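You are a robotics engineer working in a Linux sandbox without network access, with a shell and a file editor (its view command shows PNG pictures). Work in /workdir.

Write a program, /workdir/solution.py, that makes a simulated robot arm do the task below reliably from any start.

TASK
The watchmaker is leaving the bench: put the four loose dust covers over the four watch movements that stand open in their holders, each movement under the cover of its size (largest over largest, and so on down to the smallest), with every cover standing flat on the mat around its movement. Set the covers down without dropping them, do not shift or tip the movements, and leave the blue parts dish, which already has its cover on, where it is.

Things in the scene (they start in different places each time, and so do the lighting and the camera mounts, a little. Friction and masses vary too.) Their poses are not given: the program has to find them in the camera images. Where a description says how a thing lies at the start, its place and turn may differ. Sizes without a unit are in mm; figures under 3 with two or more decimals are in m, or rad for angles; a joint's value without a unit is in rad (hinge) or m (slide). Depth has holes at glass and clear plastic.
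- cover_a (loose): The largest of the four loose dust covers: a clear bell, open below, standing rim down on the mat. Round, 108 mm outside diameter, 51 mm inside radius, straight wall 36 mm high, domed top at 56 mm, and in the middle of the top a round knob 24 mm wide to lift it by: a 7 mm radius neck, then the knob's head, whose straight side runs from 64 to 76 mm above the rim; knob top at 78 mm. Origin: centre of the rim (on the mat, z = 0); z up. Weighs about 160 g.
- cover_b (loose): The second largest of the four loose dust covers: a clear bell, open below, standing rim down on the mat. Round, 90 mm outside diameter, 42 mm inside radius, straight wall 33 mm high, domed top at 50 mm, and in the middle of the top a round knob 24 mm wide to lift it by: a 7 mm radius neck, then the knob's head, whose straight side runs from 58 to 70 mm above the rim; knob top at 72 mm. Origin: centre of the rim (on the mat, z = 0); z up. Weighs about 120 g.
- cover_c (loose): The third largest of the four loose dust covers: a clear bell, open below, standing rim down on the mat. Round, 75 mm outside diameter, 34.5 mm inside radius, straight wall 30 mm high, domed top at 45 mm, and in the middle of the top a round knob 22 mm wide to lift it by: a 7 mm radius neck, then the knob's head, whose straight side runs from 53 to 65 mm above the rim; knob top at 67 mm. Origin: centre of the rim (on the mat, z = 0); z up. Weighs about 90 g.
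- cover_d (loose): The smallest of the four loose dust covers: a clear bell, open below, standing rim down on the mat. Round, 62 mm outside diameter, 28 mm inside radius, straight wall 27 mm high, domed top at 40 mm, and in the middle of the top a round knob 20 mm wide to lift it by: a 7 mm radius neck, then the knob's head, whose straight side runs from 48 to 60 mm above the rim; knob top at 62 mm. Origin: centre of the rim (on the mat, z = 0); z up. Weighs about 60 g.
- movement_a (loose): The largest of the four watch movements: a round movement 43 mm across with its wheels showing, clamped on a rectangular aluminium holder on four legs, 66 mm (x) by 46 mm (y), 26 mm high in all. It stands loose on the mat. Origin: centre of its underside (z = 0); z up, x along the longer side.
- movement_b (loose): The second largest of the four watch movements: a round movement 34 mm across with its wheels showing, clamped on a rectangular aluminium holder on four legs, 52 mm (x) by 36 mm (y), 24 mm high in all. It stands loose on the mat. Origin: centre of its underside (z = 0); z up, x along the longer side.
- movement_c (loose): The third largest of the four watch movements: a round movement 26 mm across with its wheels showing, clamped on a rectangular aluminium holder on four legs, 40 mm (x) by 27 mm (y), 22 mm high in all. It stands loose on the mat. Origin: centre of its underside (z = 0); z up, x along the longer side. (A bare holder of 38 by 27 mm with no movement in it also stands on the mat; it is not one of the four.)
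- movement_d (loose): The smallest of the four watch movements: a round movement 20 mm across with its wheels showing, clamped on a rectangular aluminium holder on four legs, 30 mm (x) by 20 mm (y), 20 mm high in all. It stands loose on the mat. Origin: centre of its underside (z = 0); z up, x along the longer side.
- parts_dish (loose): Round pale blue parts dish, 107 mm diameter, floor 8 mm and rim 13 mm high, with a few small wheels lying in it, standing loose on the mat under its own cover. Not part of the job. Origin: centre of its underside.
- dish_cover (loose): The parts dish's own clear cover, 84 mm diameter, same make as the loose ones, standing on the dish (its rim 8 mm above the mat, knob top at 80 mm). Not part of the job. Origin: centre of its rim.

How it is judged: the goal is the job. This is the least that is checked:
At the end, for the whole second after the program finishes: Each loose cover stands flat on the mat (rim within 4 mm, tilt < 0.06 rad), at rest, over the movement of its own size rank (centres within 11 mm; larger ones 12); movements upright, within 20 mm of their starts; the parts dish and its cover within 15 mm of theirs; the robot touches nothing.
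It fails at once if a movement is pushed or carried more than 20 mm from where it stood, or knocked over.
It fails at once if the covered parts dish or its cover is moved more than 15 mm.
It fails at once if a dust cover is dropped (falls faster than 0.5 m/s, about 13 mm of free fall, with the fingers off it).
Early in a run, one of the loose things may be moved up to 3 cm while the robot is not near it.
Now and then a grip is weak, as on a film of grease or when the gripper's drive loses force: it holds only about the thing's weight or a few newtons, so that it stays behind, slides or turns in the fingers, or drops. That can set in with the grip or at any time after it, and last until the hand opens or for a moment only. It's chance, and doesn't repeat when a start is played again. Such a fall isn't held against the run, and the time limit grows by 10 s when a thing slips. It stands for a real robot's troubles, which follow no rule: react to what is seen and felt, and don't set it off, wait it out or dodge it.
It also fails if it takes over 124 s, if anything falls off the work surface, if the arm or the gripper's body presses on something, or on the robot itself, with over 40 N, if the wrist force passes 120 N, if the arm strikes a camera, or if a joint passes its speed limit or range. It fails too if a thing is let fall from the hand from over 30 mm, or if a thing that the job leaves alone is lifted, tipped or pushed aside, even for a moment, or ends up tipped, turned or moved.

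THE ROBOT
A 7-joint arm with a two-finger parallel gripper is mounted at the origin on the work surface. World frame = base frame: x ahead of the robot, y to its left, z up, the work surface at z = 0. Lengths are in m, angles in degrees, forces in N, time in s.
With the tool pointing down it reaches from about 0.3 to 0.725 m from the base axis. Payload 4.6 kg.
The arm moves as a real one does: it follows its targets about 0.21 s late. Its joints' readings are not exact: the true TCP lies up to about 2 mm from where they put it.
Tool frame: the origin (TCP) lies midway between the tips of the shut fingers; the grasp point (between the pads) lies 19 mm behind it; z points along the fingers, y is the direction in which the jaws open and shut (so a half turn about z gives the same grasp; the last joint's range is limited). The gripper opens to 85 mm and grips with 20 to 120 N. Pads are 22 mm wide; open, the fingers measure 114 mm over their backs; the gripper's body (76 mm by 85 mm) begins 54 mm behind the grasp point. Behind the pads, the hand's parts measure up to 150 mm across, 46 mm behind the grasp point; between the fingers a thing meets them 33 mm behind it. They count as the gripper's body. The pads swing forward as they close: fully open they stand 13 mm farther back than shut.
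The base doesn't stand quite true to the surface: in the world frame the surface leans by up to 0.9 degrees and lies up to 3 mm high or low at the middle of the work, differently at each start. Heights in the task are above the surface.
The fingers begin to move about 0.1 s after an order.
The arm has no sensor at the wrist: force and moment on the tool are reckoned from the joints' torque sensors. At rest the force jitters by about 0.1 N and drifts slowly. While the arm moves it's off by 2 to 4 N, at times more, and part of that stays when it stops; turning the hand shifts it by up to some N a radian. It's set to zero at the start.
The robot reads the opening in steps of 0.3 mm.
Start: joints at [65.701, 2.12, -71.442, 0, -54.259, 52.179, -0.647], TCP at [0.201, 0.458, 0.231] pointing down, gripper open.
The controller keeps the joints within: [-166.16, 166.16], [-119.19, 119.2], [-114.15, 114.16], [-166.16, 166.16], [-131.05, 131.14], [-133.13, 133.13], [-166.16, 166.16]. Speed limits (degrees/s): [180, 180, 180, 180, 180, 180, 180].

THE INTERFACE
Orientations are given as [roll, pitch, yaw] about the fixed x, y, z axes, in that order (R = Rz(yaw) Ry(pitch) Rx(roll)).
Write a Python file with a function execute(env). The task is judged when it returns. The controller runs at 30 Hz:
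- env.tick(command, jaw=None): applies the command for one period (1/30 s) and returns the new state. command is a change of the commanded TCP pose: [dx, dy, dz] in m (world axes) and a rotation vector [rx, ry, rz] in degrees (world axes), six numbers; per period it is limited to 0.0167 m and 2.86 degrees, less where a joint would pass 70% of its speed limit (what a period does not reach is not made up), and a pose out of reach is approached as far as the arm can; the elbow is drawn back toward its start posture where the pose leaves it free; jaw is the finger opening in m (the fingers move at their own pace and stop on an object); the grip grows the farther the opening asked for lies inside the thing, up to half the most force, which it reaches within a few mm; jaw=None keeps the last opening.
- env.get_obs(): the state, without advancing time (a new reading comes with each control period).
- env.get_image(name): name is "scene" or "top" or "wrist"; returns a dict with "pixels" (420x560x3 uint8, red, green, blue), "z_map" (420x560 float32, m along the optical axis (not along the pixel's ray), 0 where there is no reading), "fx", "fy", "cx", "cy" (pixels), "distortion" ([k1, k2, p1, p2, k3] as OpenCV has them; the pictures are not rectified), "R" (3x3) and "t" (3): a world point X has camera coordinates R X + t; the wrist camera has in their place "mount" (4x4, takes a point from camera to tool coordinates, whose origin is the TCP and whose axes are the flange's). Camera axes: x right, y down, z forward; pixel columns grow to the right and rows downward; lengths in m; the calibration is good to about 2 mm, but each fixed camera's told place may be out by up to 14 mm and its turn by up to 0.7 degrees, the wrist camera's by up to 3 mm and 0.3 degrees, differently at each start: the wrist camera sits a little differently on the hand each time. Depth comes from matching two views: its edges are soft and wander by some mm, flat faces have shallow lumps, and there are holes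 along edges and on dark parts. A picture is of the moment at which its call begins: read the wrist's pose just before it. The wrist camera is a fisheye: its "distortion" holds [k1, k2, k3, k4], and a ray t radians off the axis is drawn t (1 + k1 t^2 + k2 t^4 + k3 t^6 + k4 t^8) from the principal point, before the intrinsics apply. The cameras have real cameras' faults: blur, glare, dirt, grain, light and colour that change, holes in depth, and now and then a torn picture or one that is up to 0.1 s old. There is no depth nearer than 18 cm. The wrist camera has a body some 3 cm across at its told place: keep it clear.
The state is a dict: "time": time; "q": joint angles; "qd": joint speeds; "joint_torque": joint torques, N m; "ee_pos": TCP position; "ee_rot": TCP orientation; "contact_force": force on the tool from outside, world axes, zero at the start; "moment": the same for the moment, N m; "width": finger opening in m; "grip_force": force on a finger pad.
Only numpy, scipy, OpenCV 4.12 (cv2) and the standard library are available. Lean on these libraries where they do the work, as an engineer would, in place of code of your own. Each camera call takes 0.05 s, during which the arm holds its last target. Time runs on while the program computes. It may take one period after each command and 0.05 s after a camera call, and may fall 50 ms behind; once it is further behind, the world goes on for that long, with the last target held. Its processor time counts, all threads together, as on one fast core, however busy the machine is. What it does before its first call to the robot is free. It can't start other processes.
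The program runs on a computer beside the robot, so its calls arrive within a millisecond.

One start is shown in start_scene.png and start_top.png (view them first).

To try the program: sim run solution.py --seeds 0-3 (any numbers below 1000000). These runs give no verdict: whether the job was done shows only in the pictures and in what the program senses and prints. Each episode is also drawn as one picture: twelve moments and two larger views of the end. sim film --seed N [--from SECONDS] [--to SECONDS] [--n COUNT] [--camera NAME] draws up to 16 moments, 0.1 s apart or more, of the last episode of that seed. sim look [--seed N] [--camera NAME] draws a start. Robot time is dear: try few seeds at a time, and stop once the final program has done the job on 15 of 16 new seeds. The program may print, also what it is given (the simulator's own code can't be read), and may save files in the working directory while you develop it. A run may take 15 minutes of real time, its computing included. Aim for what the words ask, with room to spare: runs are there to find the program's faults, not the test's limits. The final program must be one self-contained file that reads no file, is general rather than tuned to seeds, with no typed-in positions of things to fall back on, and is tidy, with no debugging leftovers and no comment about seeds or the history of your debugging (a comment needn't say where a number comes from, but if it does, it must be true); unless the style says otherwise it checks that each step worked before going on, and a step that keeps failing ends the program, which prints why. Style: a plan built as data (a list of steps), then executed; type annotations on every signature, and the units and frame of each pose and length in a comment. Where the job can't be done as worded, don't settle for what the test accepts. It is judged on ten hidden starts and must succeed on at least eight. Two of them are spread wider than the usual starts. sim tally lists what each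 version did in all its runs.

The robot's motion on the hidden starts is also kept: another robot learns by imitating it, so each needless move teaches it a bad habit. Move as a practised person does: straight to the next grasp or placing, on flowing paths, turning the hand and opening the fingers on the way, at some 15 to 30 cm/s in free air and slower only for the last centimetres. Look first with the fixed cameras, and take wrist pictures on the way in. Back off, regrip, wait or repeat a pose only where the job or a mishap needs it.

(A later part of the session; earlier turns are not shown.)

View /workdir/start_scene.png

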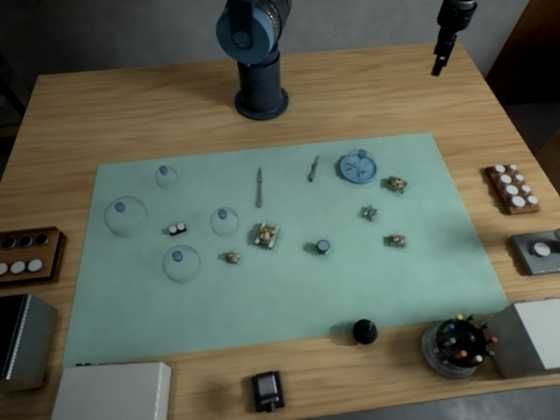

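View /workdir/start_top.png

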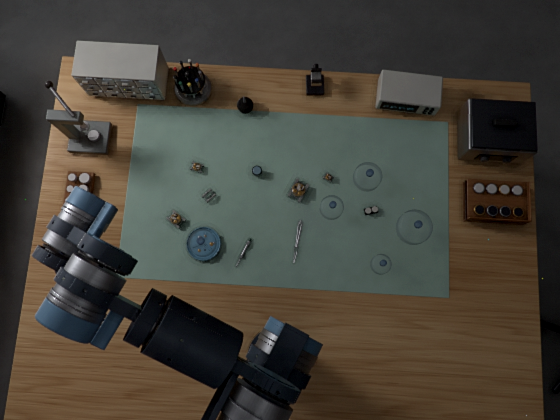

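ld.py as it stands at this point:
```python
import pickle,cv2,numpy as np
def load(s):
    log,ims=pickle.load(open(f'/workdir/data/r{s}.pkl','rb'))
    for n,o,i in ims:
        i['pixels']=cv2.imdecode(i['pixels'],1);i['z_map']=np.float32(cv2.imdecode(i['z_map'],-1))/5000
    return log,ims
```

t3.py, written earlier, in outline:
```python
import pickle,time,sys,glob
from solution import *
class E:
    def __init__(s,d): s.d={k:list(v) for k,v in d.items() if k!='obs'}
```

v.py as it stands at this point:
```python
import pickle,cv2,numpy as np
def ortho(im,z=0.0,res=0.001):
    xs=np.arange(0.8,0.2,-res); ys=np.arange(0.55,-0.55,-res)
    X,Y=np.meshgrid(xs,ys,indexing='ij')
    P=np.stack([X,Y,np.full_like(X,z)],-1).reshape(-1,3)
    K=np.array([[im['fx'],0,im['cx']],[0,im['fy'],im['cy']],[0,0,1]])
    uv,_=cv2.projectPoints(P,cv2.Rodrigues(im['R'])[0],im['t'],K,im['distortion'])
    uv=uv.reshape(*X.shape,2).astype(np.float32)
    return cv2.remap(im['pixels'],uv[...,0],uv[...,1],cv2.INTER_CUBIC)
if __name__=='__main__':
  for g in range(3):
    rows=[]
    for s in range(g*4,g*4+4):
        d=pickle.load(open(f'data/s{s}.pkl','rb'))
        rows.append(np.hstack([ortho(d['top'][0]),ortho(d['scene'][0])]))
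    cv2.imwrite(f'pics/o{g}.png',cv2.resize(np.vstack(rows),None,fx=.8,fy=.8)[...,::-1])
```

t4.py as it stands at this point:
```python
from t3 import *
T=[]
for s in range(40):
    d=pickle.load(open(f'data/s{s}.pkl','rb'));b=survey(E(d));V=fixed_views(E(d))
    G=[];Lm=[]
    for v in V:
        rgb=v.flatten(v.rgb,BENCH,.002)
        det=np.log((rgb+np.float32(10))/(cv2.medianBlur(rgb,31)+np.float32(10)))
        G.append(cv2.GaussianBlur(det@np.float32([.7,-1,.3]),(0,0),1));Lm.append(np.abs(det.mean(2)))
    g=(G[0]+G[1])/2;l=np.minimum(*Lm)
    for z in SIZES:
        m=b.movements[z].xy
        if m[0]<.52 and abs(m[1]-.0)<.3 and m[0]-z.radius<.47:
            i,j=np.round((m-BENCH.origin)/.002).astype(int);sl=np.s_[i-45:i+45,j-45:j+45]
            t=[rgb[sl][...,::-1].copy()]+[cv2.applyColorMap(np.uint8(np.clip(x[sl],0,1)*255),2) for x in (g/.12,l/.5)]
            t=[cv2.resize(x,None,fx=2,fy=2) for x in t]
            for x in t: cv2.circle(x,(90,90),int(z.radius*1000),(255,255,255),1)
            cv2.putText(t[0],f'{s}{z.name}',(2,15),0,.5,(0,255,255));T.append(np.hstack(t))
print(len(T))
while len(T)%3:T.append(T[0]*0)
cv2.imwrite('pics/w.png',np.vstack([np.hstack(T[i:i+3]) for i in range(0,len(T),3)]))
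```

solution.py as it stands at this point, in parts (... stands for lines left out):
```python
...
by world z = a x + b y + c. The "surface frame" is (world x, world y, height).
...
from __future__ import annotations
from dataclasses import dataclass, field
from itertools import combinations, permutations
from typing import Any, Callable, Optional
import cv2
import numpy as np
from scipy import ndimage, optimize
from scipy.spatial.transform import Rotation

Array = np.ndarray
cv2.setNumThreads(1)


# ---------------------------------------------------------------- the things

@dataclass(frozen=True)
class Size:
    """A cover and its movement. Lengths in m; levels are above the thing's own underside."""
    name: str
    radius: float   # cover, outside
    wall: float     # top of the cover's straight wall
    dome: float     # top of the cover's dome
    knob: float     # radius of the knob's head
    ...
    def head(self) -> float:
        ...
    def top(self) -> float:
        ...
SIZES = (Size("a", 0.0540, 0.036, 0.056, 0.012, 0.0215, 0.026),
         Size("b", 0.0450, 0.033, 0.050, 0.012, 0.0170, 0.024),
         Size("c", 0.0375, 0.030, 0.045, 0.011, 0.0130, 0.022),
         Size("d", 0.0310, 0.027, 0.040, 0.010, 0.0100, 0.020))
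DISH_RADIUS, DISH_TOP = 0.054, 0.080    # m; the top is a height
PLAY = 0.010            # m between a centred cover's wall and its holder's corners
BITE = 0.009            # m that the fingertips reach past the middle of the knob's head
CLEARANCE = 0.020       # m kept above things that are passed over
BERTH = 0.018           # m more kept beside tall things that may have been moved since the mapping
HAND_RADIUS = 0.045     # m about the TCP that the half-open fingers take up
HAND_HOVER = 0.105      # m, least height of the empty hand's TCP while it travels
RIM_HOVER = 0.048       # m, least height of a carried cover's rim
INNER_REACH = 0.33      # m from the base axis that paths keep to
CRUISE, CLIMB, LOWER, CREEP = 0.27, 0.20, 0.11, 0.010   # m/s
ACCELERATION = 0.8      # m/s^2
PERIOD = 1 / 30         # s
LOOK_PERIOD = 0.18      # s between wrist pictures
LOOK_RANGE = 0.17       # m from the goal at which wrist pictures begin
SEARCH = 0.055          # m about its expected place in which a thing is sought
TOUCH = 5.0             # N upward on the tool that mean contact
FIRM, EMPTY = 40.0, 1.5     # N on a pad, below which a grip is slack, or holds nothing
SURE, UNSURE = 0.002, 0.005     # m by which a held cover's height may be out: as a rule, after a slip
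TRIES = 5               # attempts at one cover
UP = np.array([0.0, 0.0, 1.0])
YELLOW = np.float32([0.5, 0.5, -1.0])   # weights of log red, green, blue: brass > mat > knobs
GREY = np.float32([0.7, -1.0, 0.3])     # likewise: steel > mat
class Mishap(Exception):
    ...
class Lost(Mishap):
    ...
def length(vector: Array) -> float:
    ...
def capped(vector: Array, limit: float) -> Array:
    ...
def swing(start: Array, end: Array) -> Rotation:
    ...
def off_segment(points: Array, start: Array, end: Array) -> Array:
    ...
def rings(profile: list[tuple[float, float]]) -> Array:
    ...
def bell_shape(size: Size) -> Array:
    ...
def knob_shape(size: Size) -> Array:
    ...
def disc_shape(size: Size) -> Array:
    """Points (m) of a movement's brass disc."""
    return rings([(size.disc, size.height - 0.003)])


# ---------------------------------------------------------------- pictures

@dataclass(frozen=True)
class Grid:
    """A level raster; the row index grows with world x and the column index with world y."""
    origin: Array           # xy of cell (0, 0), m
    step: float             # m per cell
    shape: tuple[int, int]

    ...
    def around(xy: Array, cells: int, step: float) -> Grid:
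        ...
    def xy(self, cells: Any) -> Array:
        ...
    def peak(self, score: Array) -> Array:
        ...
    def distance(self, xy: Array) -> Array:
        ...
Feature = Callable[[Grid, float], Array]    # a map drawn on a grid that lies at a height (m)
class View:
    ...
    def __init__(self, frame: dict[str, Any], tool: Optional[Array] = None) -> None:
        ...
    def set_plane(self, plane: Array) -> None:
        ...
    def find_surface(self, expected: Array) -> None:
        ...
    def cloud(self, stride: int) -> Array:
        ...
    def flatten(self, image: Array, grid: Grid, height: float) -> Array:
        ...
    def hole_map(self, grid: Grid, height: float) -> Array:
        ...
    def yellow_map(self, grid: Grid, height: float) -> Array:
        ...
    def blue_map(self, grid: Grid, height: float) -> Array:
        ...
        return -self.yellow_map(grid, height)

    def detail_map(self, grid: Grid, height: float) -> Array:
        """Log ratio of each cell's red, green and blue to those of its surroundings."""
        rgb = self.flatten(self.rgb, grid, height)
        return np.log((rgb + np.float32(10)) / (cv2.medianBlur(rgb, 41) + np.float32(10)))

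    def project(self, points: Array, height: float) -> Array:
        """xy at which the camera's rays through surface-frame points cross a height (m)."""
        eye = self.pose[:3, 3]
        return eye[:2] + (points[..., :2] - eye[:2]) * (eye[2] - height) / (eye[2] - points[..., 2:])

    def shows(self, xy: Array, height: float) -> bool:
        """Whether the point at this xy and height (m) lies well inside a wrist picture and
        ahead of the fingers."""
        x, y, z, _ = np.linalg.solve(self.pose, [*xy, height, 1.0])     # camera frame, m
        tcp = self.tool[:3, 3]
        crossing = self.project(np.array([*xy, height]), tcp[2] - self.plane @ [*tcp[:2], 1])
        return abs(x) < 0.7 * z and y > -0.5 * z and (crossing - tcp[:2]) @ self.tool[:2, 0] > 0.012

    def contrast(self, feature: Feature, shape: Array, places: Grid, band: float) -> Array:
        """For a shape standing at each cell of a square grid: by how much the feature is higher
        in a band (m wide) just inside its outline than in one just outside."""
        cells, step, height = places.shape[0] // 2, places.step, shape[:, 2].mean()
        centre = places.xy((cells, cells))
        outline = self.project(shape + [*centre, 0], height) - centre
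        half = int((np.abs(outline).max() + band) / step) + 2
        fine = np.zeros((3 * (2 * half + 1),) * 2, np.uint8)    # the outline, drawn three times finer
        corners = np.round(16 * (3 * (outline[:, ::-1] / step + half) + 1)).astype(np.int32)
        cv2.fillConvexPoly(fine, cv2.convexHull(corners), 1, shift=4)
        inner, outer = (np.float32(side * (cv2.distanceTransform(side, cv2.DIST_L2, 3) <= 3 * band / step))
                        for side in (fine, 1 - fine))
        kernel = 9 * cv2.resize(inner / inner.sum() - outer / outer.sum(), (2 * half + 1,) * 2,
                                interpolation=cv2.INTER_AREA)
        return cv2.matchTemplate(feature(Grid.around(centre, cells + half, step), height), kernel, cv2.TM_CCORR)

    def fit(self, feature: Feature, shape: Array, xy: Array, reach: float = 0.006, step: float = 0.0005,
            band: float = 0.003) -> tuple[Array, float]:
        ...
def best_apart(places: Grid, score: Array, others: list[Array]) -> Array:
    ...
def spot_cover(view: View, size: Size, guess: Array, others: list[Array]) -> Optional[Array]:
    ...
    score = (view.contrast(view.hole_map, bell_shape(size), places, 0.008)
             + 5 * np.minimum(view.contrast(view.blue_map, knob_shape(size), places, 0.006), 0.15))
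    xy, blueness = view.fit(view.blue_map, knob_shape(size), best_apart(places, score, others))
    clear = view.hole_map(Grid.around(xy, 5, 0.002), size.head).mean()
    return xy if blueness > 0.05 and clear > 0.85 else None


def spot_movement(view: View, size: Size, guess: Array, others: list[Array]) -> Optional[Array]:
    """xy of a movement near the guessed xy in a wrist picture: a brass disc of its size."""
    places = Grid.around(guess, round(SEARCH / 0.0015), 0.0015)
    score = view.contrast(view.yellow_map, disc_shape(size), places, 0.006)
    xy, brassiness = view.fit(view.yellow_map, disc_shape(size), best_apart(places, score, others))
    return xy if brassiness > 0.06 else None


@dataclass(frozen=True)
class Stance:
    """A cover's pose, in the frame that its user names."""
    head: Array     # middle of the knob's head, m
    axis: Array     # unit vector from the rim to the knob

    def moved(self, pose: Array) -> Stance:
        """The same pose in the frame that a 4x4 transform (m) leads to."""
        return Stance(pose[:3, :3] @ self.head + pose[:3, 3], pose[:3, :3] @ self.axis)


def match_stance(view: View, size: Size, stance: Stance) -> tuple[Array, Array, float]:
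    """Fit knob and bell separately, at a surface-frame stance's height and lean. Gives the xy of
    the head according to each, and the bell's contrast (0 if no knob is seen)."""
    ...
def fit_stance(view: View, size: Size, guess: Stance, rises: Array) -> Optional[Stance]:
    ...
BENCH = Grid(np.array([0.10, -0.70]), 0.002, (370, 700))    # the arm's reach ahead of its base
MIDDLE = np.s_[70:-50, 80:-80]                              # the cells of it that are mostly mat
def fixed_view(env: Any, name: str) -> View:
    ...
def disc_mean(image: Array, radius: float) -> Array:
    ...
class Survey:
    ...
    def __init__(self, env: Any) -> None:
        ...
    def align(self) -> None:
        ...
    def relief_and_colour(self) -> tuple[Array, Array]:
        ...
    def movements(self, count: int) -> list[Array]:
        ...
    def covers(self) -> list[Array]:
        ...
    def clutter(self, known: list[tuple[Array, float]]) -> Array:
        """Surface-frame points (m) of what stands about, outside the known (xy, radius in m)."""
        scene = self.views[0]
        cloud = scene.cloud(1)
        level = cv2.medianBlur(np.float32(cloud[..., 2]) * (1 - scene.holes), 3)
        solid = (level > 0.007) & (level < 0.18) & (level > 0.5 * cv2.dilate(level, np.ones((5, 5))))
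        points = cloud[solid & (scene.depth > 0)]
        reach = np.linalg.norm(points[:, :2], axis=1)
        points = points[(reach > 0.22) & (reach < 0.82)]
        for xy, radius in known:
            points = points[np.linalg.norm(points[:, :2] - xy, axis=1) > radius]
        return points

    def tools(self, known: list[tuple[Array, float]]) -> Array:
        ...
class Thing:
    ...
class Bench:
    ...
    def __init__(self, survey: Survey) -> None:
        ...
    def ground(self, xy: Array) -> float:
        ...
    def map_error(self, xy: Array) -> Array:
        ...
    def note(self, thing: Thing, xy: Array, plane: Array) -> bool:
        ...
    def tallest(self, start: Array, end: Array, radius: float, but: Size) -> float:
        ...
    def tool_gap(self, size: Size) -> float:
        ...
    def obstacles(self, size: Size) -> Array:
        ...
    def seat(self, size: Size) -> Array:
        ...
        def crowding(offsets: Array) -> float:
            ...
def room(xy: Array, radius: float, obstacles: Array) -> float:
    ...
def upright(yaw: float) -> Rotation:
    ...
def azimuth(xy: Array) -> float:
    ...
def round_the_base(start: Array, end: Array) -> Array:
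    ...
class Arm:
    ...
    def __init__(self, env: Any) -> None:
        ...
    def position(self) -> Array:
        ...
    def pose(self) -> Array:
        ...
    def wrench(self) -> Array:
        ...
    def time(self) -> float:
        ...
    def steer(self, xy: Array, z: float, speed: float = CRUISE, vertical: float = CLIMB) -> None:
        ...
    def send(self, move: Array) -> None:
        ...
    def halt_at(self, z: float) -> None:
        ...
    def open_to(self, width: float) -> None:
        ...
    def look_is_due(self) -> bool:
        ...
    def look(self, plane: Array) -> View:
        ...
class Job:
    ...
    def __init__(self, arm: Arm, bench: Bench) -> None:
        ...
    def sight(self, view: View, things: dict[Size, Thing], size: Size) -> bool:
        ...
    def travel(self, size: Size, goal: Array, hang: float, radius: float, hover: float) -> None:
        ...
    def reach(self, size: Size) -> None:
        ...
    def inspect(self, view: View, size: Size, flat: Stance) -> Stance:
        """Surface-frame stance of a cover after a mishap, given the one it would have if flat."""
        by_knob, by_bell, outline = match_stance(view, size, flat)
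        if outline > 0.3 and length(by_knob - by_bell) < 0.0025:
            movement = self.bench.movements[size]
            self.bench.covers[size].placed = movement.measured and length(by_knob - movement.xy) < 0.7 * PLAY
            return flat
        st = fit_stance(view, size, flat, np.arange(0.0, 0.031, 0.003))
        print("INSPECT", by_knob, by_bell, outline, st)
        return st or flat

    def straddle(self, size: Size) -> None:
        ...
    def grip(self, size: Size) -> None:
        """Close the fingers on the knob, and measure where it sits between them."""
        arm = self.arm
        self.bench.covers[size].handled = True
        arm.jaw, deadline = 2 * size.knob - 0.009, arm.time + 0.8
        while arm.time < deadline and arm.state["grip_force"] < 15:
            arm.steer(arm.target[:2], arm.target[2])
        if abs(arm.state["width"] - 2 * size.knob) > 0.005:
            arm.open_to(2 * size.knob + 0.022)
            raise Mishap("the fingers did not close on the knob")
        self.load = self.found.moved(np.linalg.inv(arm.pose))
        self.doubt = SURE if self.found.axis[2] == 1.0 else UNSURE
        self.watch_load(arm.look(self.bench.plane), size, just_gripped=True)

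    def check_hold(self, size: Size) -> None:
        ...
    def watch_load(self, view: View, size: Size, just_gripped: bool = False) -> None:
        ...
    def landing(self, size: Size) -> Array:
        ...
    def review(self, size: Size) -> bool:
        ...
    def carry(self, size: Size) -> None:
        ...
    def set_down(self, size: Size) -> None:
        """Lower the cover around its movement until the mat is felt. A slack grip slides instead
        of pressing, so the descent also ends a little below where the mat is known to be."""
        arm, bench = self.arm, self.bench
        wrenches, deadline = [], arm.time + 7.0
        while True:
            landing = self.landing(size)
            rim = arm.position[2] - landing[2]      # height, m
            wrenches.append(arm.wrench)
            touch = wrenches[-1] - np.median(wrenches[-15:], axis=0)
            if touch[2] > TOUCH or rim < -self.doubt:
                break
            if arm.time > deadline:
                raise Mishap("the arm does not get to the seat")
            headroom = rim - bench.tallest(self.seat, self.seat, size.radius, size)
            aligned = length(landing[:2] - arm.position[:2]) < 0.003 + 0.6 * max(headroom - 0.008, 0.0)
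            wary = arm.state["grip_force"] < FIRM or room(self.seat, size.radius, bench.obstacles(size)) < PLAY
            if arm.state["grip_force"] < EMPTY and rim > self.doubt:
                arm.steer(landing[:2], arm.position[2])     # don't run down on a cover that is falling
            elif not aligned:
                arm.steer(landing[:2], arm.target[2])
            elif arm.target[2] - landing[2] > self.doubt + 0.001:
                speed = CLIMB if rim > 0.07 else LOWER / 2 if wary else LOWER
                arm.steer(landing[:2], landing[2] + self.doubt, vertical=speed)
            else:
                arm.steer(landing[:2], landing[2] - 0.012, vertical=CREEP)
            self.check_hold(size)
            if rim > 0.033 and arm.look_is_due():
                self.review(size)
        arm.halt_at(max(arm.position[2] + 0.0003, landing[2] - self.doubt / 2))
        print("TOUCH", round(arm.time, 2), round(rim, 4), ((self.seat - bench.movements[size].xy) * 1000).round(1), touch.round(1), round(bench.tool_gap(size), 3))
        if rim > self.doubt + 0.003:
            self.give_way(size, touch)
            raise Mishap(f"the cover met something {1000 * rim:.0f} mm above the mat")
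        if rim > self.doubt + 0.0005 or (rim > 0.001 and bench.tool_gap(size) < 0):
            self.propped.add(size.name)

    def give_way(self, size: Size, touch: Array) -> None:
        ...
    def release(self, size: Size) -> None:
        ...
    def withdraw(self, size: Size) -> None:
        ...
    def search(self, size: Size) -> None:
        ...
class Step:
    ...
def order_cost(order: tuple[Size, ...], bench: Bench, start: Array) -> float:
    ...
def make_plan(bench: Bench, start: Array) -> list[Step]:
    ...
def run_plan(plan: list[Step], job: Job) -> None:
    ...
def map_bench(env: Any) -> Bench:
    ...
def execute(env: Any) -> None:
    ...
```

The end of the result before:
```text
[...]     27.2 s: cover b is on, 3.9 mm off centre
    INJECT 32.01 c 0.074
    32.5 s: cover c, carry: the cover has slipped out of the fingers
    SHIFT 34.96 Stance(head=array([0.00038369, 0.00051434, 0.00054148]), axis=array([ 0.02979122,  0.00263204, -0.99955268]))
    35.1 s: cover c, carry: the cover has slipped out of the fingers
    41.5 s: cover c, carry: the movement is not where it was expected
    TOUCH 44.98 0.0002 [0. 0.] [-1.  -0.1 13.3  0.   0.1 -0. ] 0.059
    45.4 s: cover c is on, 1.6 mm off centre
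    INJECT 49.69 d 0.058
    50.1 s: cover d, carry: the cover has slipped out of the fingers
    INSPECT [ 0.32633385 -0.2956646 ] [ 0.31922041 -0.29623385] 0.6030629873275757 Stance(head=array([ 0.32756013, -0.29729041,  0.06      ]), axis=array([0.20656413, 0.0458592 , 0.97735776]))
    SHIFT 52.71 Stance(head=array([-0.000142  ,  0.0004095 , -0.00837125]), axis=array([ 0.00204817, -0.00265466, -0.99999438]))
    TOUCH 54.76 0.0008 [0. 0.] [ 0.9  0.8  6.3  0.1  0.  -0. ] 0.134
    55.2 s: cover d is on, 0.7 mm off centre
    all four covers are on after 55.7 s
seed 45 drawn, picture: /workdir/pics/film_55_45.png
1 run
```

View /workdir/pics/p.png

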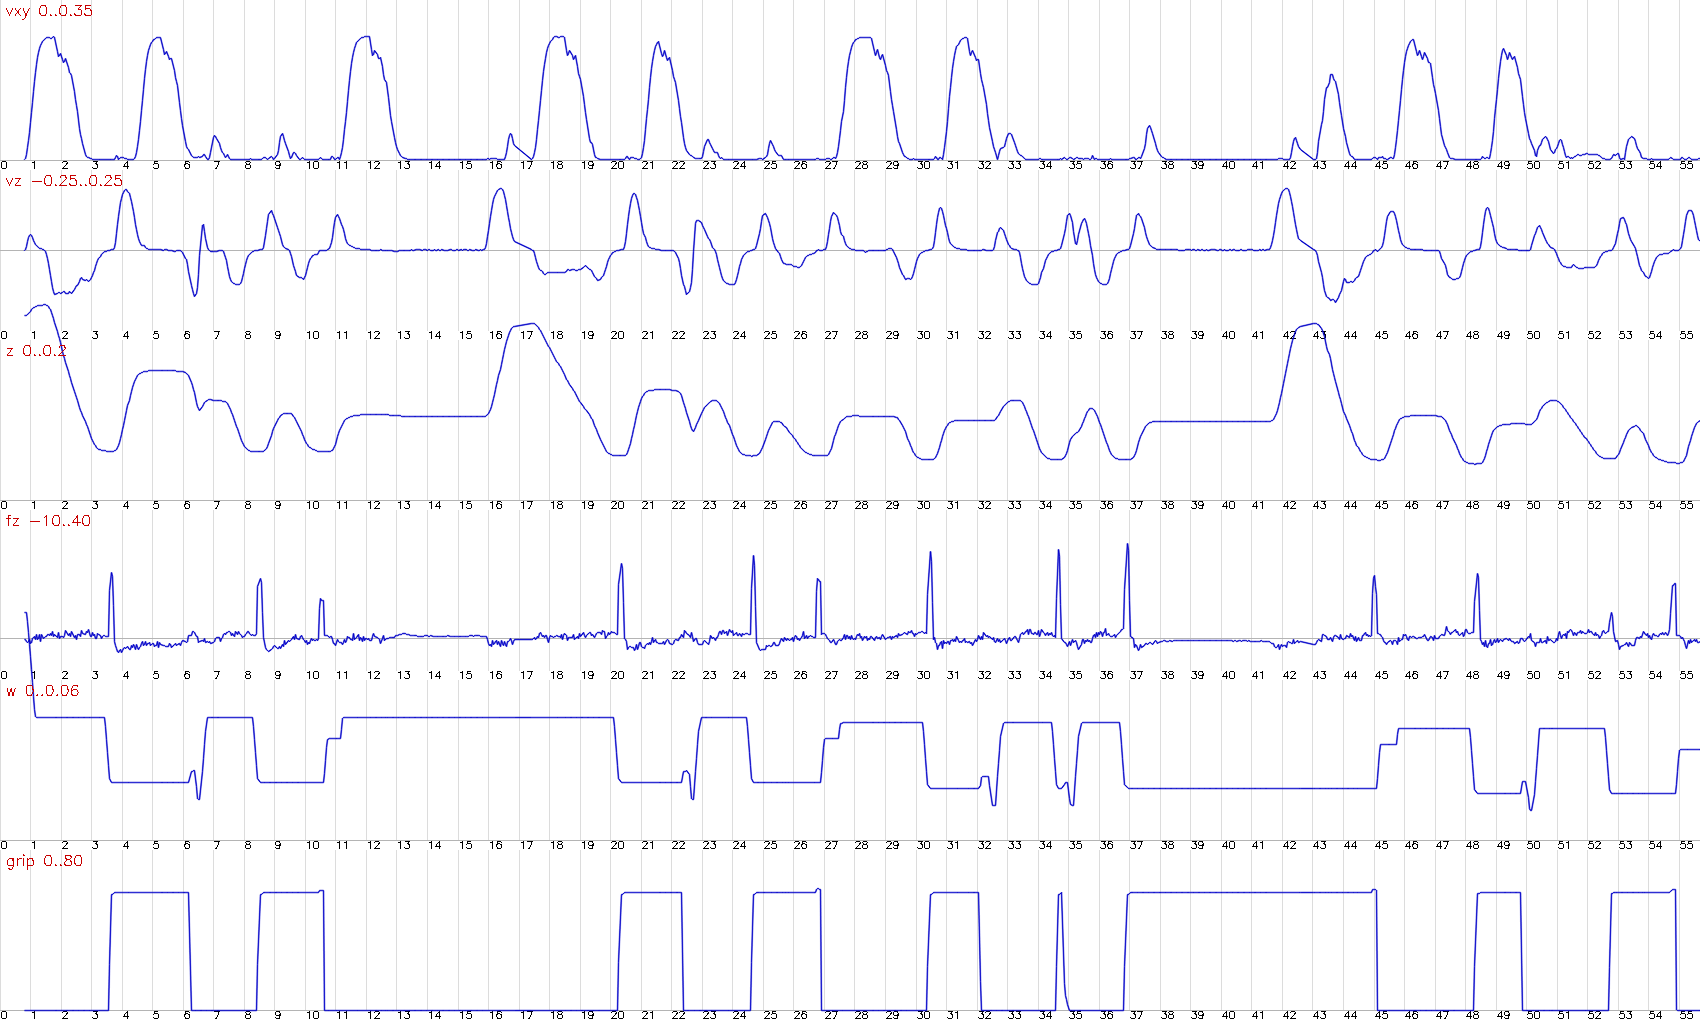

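```bash
cd /workdir; python3 - <<'E'
import re
s=open('solution.py').read()
def rep(a,b):
    global s
    assert s.count(a)==1,a
    s=s.replace(a,b)
rep('''        solid = (level > 0.007) & (level < 0.18) & (level > 0.5 * cv2.dilate(level, np.ones((5, 5))))
        points = cloud[solid & (scene.depth > 0)]
        reach = np.linalg.norm(points[:, :2], axis=1)
        points = points[(reach > 0.22) & (reach < 0.82)]
''','''        solid = (level > 0.007) & (level > 0.5 * cv2.dilate(level, np.ones((5, 5))))   # edges lie at half height
        by_robot = cv2.dilate(level, np.ones((11, 11))) > 0.16
        points = cloud[solid & ~by_robot]
        reach = np.linalg.norm(points[:, :2], axis=1)
        points = points[(reach > 0.22) & (reach < 0.82) & (points[:, 2] < 0.12)]
''')
rep('''        while arm.time < deadline and arm.state["grip_force"] < 15:
''','''        while arm.time < deadline and (arm.state["grip_force"] < EMPTY or arm.state["width"] > 2 * size.knob + 0.0007):
''')
rep('''        wrenches, deadline = [], arm.time + 7.0
''','''        wrenches, felt, deadline = [], arm.time, arm.time + 7.0
''')
rep('''            if arm.state["grip_force"] < EMPTY and rim > self.doubt:
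                arm.steer(landing[:2], arm.position[2])     # don't run down on a cover that is falling
''','''            if arm.state["grip_force"] > EMPTY:
                felt = arm.time
            if 0 < arm.time - felt < 0.3 and rim > self.doubt:
                arm.steer(landing[:2], arm.position[2])     # don't run down on a cover that may be falling
''')
rep('''        st = fit_stance(view, size, flat, np.arange(0.0, 0.031, 0.003))
        print("INSPECT", by_knob, by_bell, outline, st)
        return st or flat
''','''        return fit_stance(view, size, flat, np.arange(0.0, 0.031, 0.003)) or flat
''')
s=re.sub(r'\n *print\("(SHIFT|TOUCH)".*','',s)
open('solution.py','w').write(s)
E
cat > t6.py <<'E'
from ld import *
from solution import *
from t3 import E
for s in range(40):
    d=pickle.load(open(f'data/s{s}.pkl','rb'));b=Bench(Survey(E(d)))
    print('%.0f'%(1000*b.clutter[np.linalg.norm(b.clutter[:,:2]-[.2,.458],axis=1)<.1,2].max(initial=0)),end=' ')
print()
for s in (12,22,27,31,40,41,42,43,44,45):
    log,ims=load(s);out=[]
    G=[(o['time'],o['ee_pos']) for k,(c,j,o) in enumerate(log[:-1]) if o['grip_force']>10 and j<.02 and log[k+1][1]>.03]
    for t,p in G:
        r=[];r2=[]
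        for n,o,i in ims:
            if n=='wrist' and t-2.5<o['time']<t and o['grip_force']>10 and o['ee_pos'][2]>p[2]+.03:
                tool=np.eye(4);tool[:3,:3]=Rotation.from_euler('xyz',o['ee_rot'],degrees=True).as_matrix();tool[:3,3]=o['ee_pos']
                v=View(i,tool);v.find_surface(np.zeros(3))
                if v.shows(p[:2],.02):
                    z=SIZES[int(np.argmin([abs(p[2]-v.plane@[*p[:2],1]-q.dome-.005) for q in SIZES]))]
                    r.append(v.fit(v.yellow_map,disc_shape(z),p[:2],.03)[1])
                    g=Grid.around(p[:2],55,.001);sc=v.contrast(v.yellow_map,disc_shape(z),g,.003);r2.append(sc[g.distance(p[:2])>.035].max())
        if r:out.append('%s %.2f/%.2f'%(z.name,min(r),max(r2)))
    print(s,out)
E
python3 t6.py; awk 'length>120' solution.py
```

```text
0 0 0 0 0 0 0 0 0 0 0 0 0 0 0 0 0 0 0 0 0 0 0 0 0 0 0 0 0 0 0 0 0 0 0 0 0 0 0 0 
12 ['b 0.19/0.04', 'a 0.18/0.04', 'c 0.20/0.04', 'd 0.14/0.05']
22 ['b 0.22/0.04', 'd 0.22/0.05', 'c 0.13/0.06', 'a 0.16/0.04']
27 ['d 0.15/0.05', 'a 0.12/0.07', 'c 0.12/0.04', 'b 0.16/0.03']
31 ['a 0.19/0.04', 'c 0.19/0.04', 'd 0.15/0.20', 'b 0.16/0.04']
40 ['b 0.12/0.04', 'a 0.18/0.04', 'c 0.17/0.05', 'd 0.15/0.07']
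41 ['a 0.18/0.04', 'c 0.09/0.04', 'd 0.16/0.05', 'c 0.16/0.04']
42 ['a 0.17/0.03', 'b 0.09/0.03', 'b 0.06/0.03', 'd 0.09/0.04']
43 ['a 0.19/0.03', 'b 0.17/0.03', 'b 0.06/0.03', 'd 0.15/0.10']
44 ['b 0.16/0.03', 'd 0.17/0.04', 'c 0.15/0.04', 'a 0.18/0.03']
45 ['a 0.13/0.03', 'b 0.16/0.02', 'c 0.14/0.03', 'd 0.12/0.03']
```

```bash
cd /workdir; python3 - <<'E'
s=open('solution.py').read()
def rep(a,b):
    global s
    assert s.count(a)==1,a
    s=s.replace(a,b)
rep('''    def project(self''','''    def busy_map(self, grid: Grid, height: float) -> Array:
        """Feature: mean log contrast of the fine pattern about each cell."""
        grey = np.log(cv2.cvtColor(self.flatten(self.rgb, grid, height), cv2.COLOR_RGB2GRAY) + np.float32(10))
        pattern = np.abs(grey - cv2.GaussianBlur(grey, (0, 0), 0.003 / grid.step))
        return cv2.GaussianBlur(pattern, (0, 0), 0.005 / grid.step)

    def project(self''')
open('solution.py','w').write(s)
t=open('t6.py').read()
t=t.replace("range(40)","range(0)").replace("r.append(v.fit(v.yellow_map,disc_shape(z),p[:2],.03)[1])","pass")
t=t.replace("g=Grid.around(p[:2],55,.001);sc=v.contrast(v.yellow_map,disc_shape(z),g,.003);r2.append(sc[g.distance(p[:2])>.035].max())",
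"g=Grid.around(p[:2],37,.0015);sc=v.contrast(v.yellow_map,disc_shape(z),g,.006);bz=v.busy_map(g,z.height);far=g.distance(p[:2])>.03;k=np.argmax(sc*~far);k2=np.argmax(sc*far);s2=sc*np.minimum(bz/.08,1);r.append((sc.flat[k],bz.flat[k],s2[~far].max()));r2.append((sc.flat[k2],bz.flat[k2],s2[far].max()))")
t=t.replace("'%s %.2f/%.2f'%(z.name,min(r),max(r2))","'%s %.2f,%.2f,%.2f/%.2f,%.2f,%.2f'%(z.name,*min(r),*max(r2))").replace("q.dome-.005","q.dome-.0045")
open('t6.py','w').write(t)
E
python3 t6.py
```

```text

12 ['b 0.21,0.17,0.21/0.05,0.37,0.05', 'a 0.22,0.14,0.22/0.06,0.07,0.05', 'c 0.21,0.17,0.21/0.06,0.32,0.06', 'd 0.15,0.14,0.15/0.07,0.08,0.07']
22 ['b 0.24,0.18,0.24/0.05,0.38,0.05', 'd 0.22,0.17,0.22/0.06,0.38,0.06', 'c 0.16,0.15,0.16/0.07,0.36,0.07', 'a 0.19,0.17,0.19/0.08,0.06,0.07']
27 ['d 0.15,0.11,0.15/0.06,0.36,0.06', 'a 0.14,0.08,0.14/0.10,0.02,0.03', 'c 0.14,0.12,0.14/0.06,0.36,0.06', 'b 0.18,0.12,0.18/0.04,0.41,0.04']
31 ['a 0.22,0.13,0.22/0.05,0.32,0.05', 'c 0.19,0.15,0.19/0.05,0.06,0.05', 'd 0.17,0.15,0.17/0.29,0.21,0.29', 'b 0.19,0.13,0.19/0.06,0.12,0.06']
40 ['b 0.15,0.12,0.15/0.05,0.33,0.05', 'a 0.21,0.14,0.21/0.07,0.02,0.04', 'c 0.19,0.16,0.19/0.06,0.38,0.06', 'd 0.17,0.16,0.17/0.07,0.43,0.07']
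41 ['a 0.20,0.13,0.20/0.05,0.10,0.05', 'c 0.11,0.10,0.11/0.05,0.38,0.05', 'd 0.17,0.16,0.17/0.05,0.36,0.05', 'c 0.18,0.17,0.18/0.05,0.34,0.05']
42 ['a 0.19,0.14,0.19/0.04,0.23,0.04', 'b 0.12,0.10,0.12/0.04,0.35,0.04', 'b 0.08,0.16,0.08/0.04,0.01,0.03', 'd 0.11,0.08,0.11/0.06,0.21,0.06']
43 ['a 0.21,0.14,0.21/0.06,0.02,0.03', 'b 0.19,0.17,0.19/0.05,0.50,0.05', 'b 0.09,0.17,0.09/0.04,0.37,0.04', 'd 0.16,0.13,0.16/0.15,0.30,0.15']
44 ['b 0.17,0.12,0.17/0.05,0.40,0.05', 'd 0.19,0.15,0.19/0.05,0.30,0.05', 'c 0.16,0.10,0.16/0.05,0.34,0.05', 'a 0.21,0.13,0.21/0.06,0.04,0.06']
45 ['a 0.14,0.13,0.14/0.05,0.24,0.05', 'b 0.17,0.14,0.17/0.03,0.21,0.03', 'c 0.16,0.16,0.16/0.04,0.23,0.04', 'd 0.14,0.13,0.14/0.04,0.22,0.04']
```

```bash
cd /workdir; python3 - <<'E'
s=open('solution.py').read()
def rep(a,b):
    global s
    assert s.count(a)==1,a
    s=s.replace(a,b)
rep('''        pattern = np.abs(grey - cv2.GaussianBlur(grey, (0, 0), 0.003 / grid.step))
        return cv2.GaussianBlur(pattern, (0, 0), 0.005 / grid.step)
''','''        pattern = np.minimum(np.abs(grey - cv2.GaussianBlur(grey, (0, 0), 0.0015 / grid.step)), 0.1)
        return cv2.GaussianBlur(pattern, (0, 0), 0.003 / grid.step)
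''')
open('solution.py','w').write(s)
E
sed -i 's/bz\/.08/bz\/.045/; s/%s %.2f,%.2f,%.2f\/%.2f,%.2f,%.2f/%s %.2f,%.3f,%.2f\/%.2f,%.3f,%.2f/' t6.py; python3 t6.py
```

```text

12 ['b 0.21,0.072,0.21/0.05,0.071,0.05', 'a 0.22,0.063,0.22/0.06,0.033,0.05', 'c 0.21,0.072,0.21/0.06,0.058,0.06', 'd 0.15,0.069,0.15/0.07,0.019,0.06']
22 ['b 0.24,0.087,0.24/0.05,0.064,0.05', 'd 0.22,0.077,0.22/0.06,0.073,0.06', 'c 0.16,0.072,0.16/0.07,0.070,0.07', 'a 0.19,0.080,0.19/0.08,0.037,0.07']
27 ['d 0.15,0.065,0.15/0.06,0.071,0.06', 'a 0.14,0.043,0.14/0.10,0.011,0.04', 'c 0.14,0.074,0.14/0.06,0.080,0.06', 'b 0.18,0.064,0.18/0.04,0.071,0.04']
31 ['a 0.22,0.073,0.22/0.05,0.082,0.05', 'c 0.19,0.069,0.19/0.05,0.007,0.05', 'd 0.17,0.074,0.17/0.29,0.077,0.29', 'b 0.19,0.069,0.19/0.06,0.041,0.06']
40 ['b 0.15,0.061,0.15/0.05,0.083,0.05', 'a 0.21,0.077,0.21/0.07,0.009,0.04', 'c 0.19,0.080,0.19/0.06,0.084,0.06', 'd 0.17,0.079,0.17/0.07,0.077,0.07']
41 ['a 0.20,0.076,0.20/0.05,0.025,0.04', 'c 0.11,0.049,0.11/0.05,0.064,0.05', 'd 0.17,0.080,0.17/0.05,0.083,0.05', 'c 0.18,0.076,0.18/0.05,0.064,0.05']
42 ['a 0.19,0.075,0.19/0.04,0.058,0.04', 'b 0.12,0.061,0.12/0.04,0.085,0.04', 'b 0.08,0.075,0.08/0.04,0.003,0.03', 'd 0.11,0.057,0.11/0.06,0.050,0.06']
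43 ['a 0.21,0.072,0.21/0.06,0.008,0.03', 'b 0.19,0.079,0.19/0.05,0.087,0.05', 'b 0.09,0.079,0.09/0.04,0.064,0.04', 'd 0.16,0.069,0.16/0.15,0.067,0.15']
44 ['b 0.17,0.071,0.17/0.05,0.082,0.05', 'd 0.19,0.072,0.19/0.05,0.054,0.05', 'c 0.16,0.049,0.16/0.05,0.068,0.05', 'a 0.21,0.067,0.21/0.06,0.017,0.05']
45 ['a 0.14,0.068,0.14/0.05,0.051,0.05', 'b 0.17,0.069,0.17/0.03,0.050,0.03', 'c 0.16,0.083,0.16/0.04,0.057,0.04', 'd 0.14,0.074,0.14/0.04,0.061,0.04']
```

```bash
cd /workdir; cat > t7.py <<'E'
from ld import *
from solution import *
log,ims=load(43);p=np.array([.418,.496]);z=SIZES[3];T=[]
for n,o,i in ims:
    if n=='wrist' and o['time']>42 and o['grip_force']>10 and o['ee_pos'][2]>.07:
        tool=np.eye(4);tool[:3,:3]=Rotation.from_euler('xyz',o['ee_rot'],degrees=True).as_matrix();tool[:3,3]=o['ee_pos']
        v=View(i,tool);v.find_surface(np.zeros(3))
        g=Grid.around(p,37,.0015);sc=v.contrast(v.yellow_map,disc_shape(z),g,.006);far=g.distance(p)>.03;q=g.peak(sc*far)
        im=v.flatten(v.rgb,Grid.around(p,150,.0005),.017)[...,::-1].copy();cv2.circle(im,tuple(int(a) for a in ((q-p)/.0005+150)[::-1]),20,(0,0,255));cv2.putText(im,'%.1f %.2f/%.2f'%(o['time'],sc[~far].max(),sc[far].max()),(5,20),0,.6,(0,0,255),2);T.append(im)
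T=T[:12]
while len(T)%6:T.append(T[0]*0)
cv2.imwrite('pics/w.png',np.vstack([np.hstack(T[i:i+6]) for i in range(0,len(T),6)]))
E
python3 t7.py
```

View /workdir/pics/w.png

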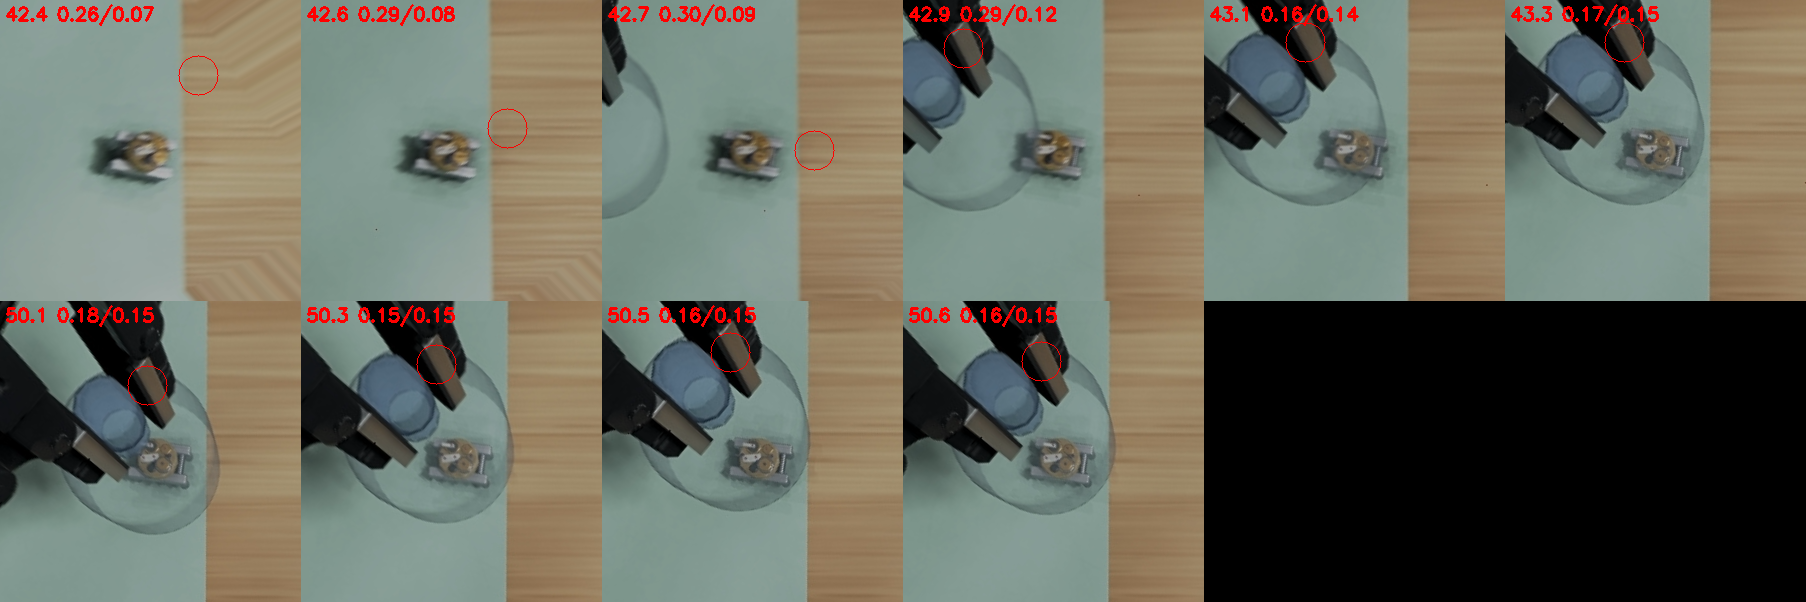

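```bash
cd /workdir; python3 - <<'E'
s=open('solution.py').read()
def rep(a,b):
    global s
    assert s.count(a)==1,a
    s=s.replace(a,b)
a=s.index("    def shows(self");b=s.index("    def contrast(self")
s=s[:a]+'''    def shows(self, xy: Array, height: float) -> Array:
        """For each xy: whether the point there at this height (m) lies well inside a wrist
        picture and ahead of the fingers."""
        points = np.insert(xy, 2, height, axis=-1)
        x, y, z = np.moveaxis((points - self.pose[:3, 3]) @ self.pose[:3, :3], -1, 0)   # camera frame, m
        tcp = self.tool[:3, 3]
        crossing = self.project(points, tcp[2] - self.plane @ [*tcp[:2], 1])
        return (np.abs(x) < 0.7 * z) & (y > -0.5 * z) & ((crossing - tcp[:2]) @ self.tool[:2, 0] > 0.012)

'''+s[b:]
a=s.index("def spot_movement");b=s.index("@dataclass(frozen=True)\nclass Stance")
s=s[:a]+'''def spot_movement(view: View, size: Size, guess: Array, others: list[Array]) -> Optional[Array]:
    """xy of a movement near the guessed xy in a wrist picture: a brass disc of its size, full of
    wheels, that is not part of a larger one."""
    places = Grid.around(guess, round(SEARCH / 0.0015), 0.0015)
    score = (view.contrast(view.yellow_map, disc_shape(size), places, 0.006)
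             * np.minimum(view.busy_map(places, size.height) / 0.045, 1.0)
             * view.shows(places.xy(np.moveaxis(np.indices(places.shape), 0, -1)), size.height))
    for _ in range(2):
        xy, brassiness = view.fit(view.yellow_map, disc_shape(size), best_apart(places, score, others))
        if all(view.fit(view.yellow_map, disc_shape(larger), xy, larger.disc - size.disc + 0.003, 0.001)[1] < brassiness
               for larger in SIZES if larger.disc > size.disc):
            return xy if brassiness > 0.055 else None
        others = others + [xy]
    return None


'''+s[b:]
open('solution.py','w').write(s)
E
awk 'length>120' solution.py; sim run solution.py --seeds 100-105 | grep -v printed
```

```text
seed 100: ran (29.08 s, 0.3 s of it while the program computed)
  peaks (forces smoothed over 0.04 s; joint_speed as a share of its limit): {'wrist_N': 22.02, 'joint_speed': 0.22}
    8.1 s: cover d is on, 1.0 mm off centre
    15.4 s: cover c is on, 0.9 mm off centre
    21.4 s: cover b is on, 0.9 mm off centre
    27.3 s: cover a is on, 1.0 mm off centre
    all four covers are on after 27.8 s
seed 101: ran (30.07 s, 0.33 s of it while the program computed)
  peaks (forces smoothed over 0.04 s; joint_speed as a share of its limit): {'wrist_N': 24.63, 'joint_speed': 0.23}
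    7.4 s: cover b is on, 0.5 mm off centre
    10.4 s: cover a, carry: the cover has slipped out of the fingers
    15.1 s: cover a is on, 1.8 mm off centre
    20.8 s: cover c is on, 0.4 mm off centre
    28.3 s: cover d is on, 1.1 mm off centre
    all four covers are on after 28.8 s
    but cover a is not quite flat: its rim rests on something that lies beside the movement
seed 102: ran (29.11 s, 0.33 s of it while the program computed)
  peaks (forces smoothed over 0.04 s; joint_speed as a share of its limit): {'wrist_N': 24.21, 'joint_speed': 0.29}
    7.7 s: cover a is on, 1.0 mm off centre
    13.6 s: cover c is on, 1.2 mm off centre
    21.3 s: cover d is on, 1.3 mm off centre
    27.3 s: cover b is on, 1.0 mm off centre
    all four covers are on after 27.8 s
    but cover c is not quite flat: its rim rests on something that lies beside the movement
seed 103: ran (30.79 s, 0.39 s of it while the program computed)
  peaks (forces smoothed over 0.04 s; joint_speed as a share of its limit): {'wrist_N': 26.42, 'joint_speed': 0.31}
    8.4 s: cover d is on, 1.2 mm off centre
    14.6 s: cover c is on, 0.6 mm off centre
    20.8 s: cover b is on, 0.7 mm off centre
    29.0 s: cover a is on, 5.0 mm off centre
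    all four covers are on after 29.5 s
seed 104: ran (28.97 s, 0.23 s of it while the program computed)
  peaks (forces smoothed over 0.04 s; joint_speed as a share of its limit): {'wrist_N': 22.64, 'joint_speed': 0.26}
    8.7 s: cover b is on, 0.6 mm off centre
    14.2 s: cover c is on, 0.6 mm off centre
    21.0 s: cover a is on, 0.6 mm off centre
    27.2 s: cover d is on, 1.0 mm off centre
    all four covers are on after 27.7 s
seed 105: ran (33.15 s, 0.3 s of it while the program computed)
  peaks (forces smoothed over 0.04 s; joint_speed as a share of its limit): {'wrist_N': 24.02, 'joint_speed': 0.27}
    9.9 s: cover a is on, 0.4 mm off centre
    16.9 s: cover c is on, 0.7 mm off centre
    23.7 s: cover b is on, 0.3 mm off centre
    31.4 s: cover d is on, 1.2 mm off centre
    all four covers are on after 31.9 s
seed 100 drawn, picture: /workdir/pics/film_61_100.png
seed 101 drawn, picture: /workdir/pics/film_61_101.png
seed 102 drawn, picture: /workdir/pics/film_61_102.png
seed 103 drawn, picture: /workdir/pics/film_61_103.png
seed 104 drawn, picture: /workdir/pics/film_61_104.png
seed 105 drawn, picture: /workdir/pics/film_61_105.png
6 run
```

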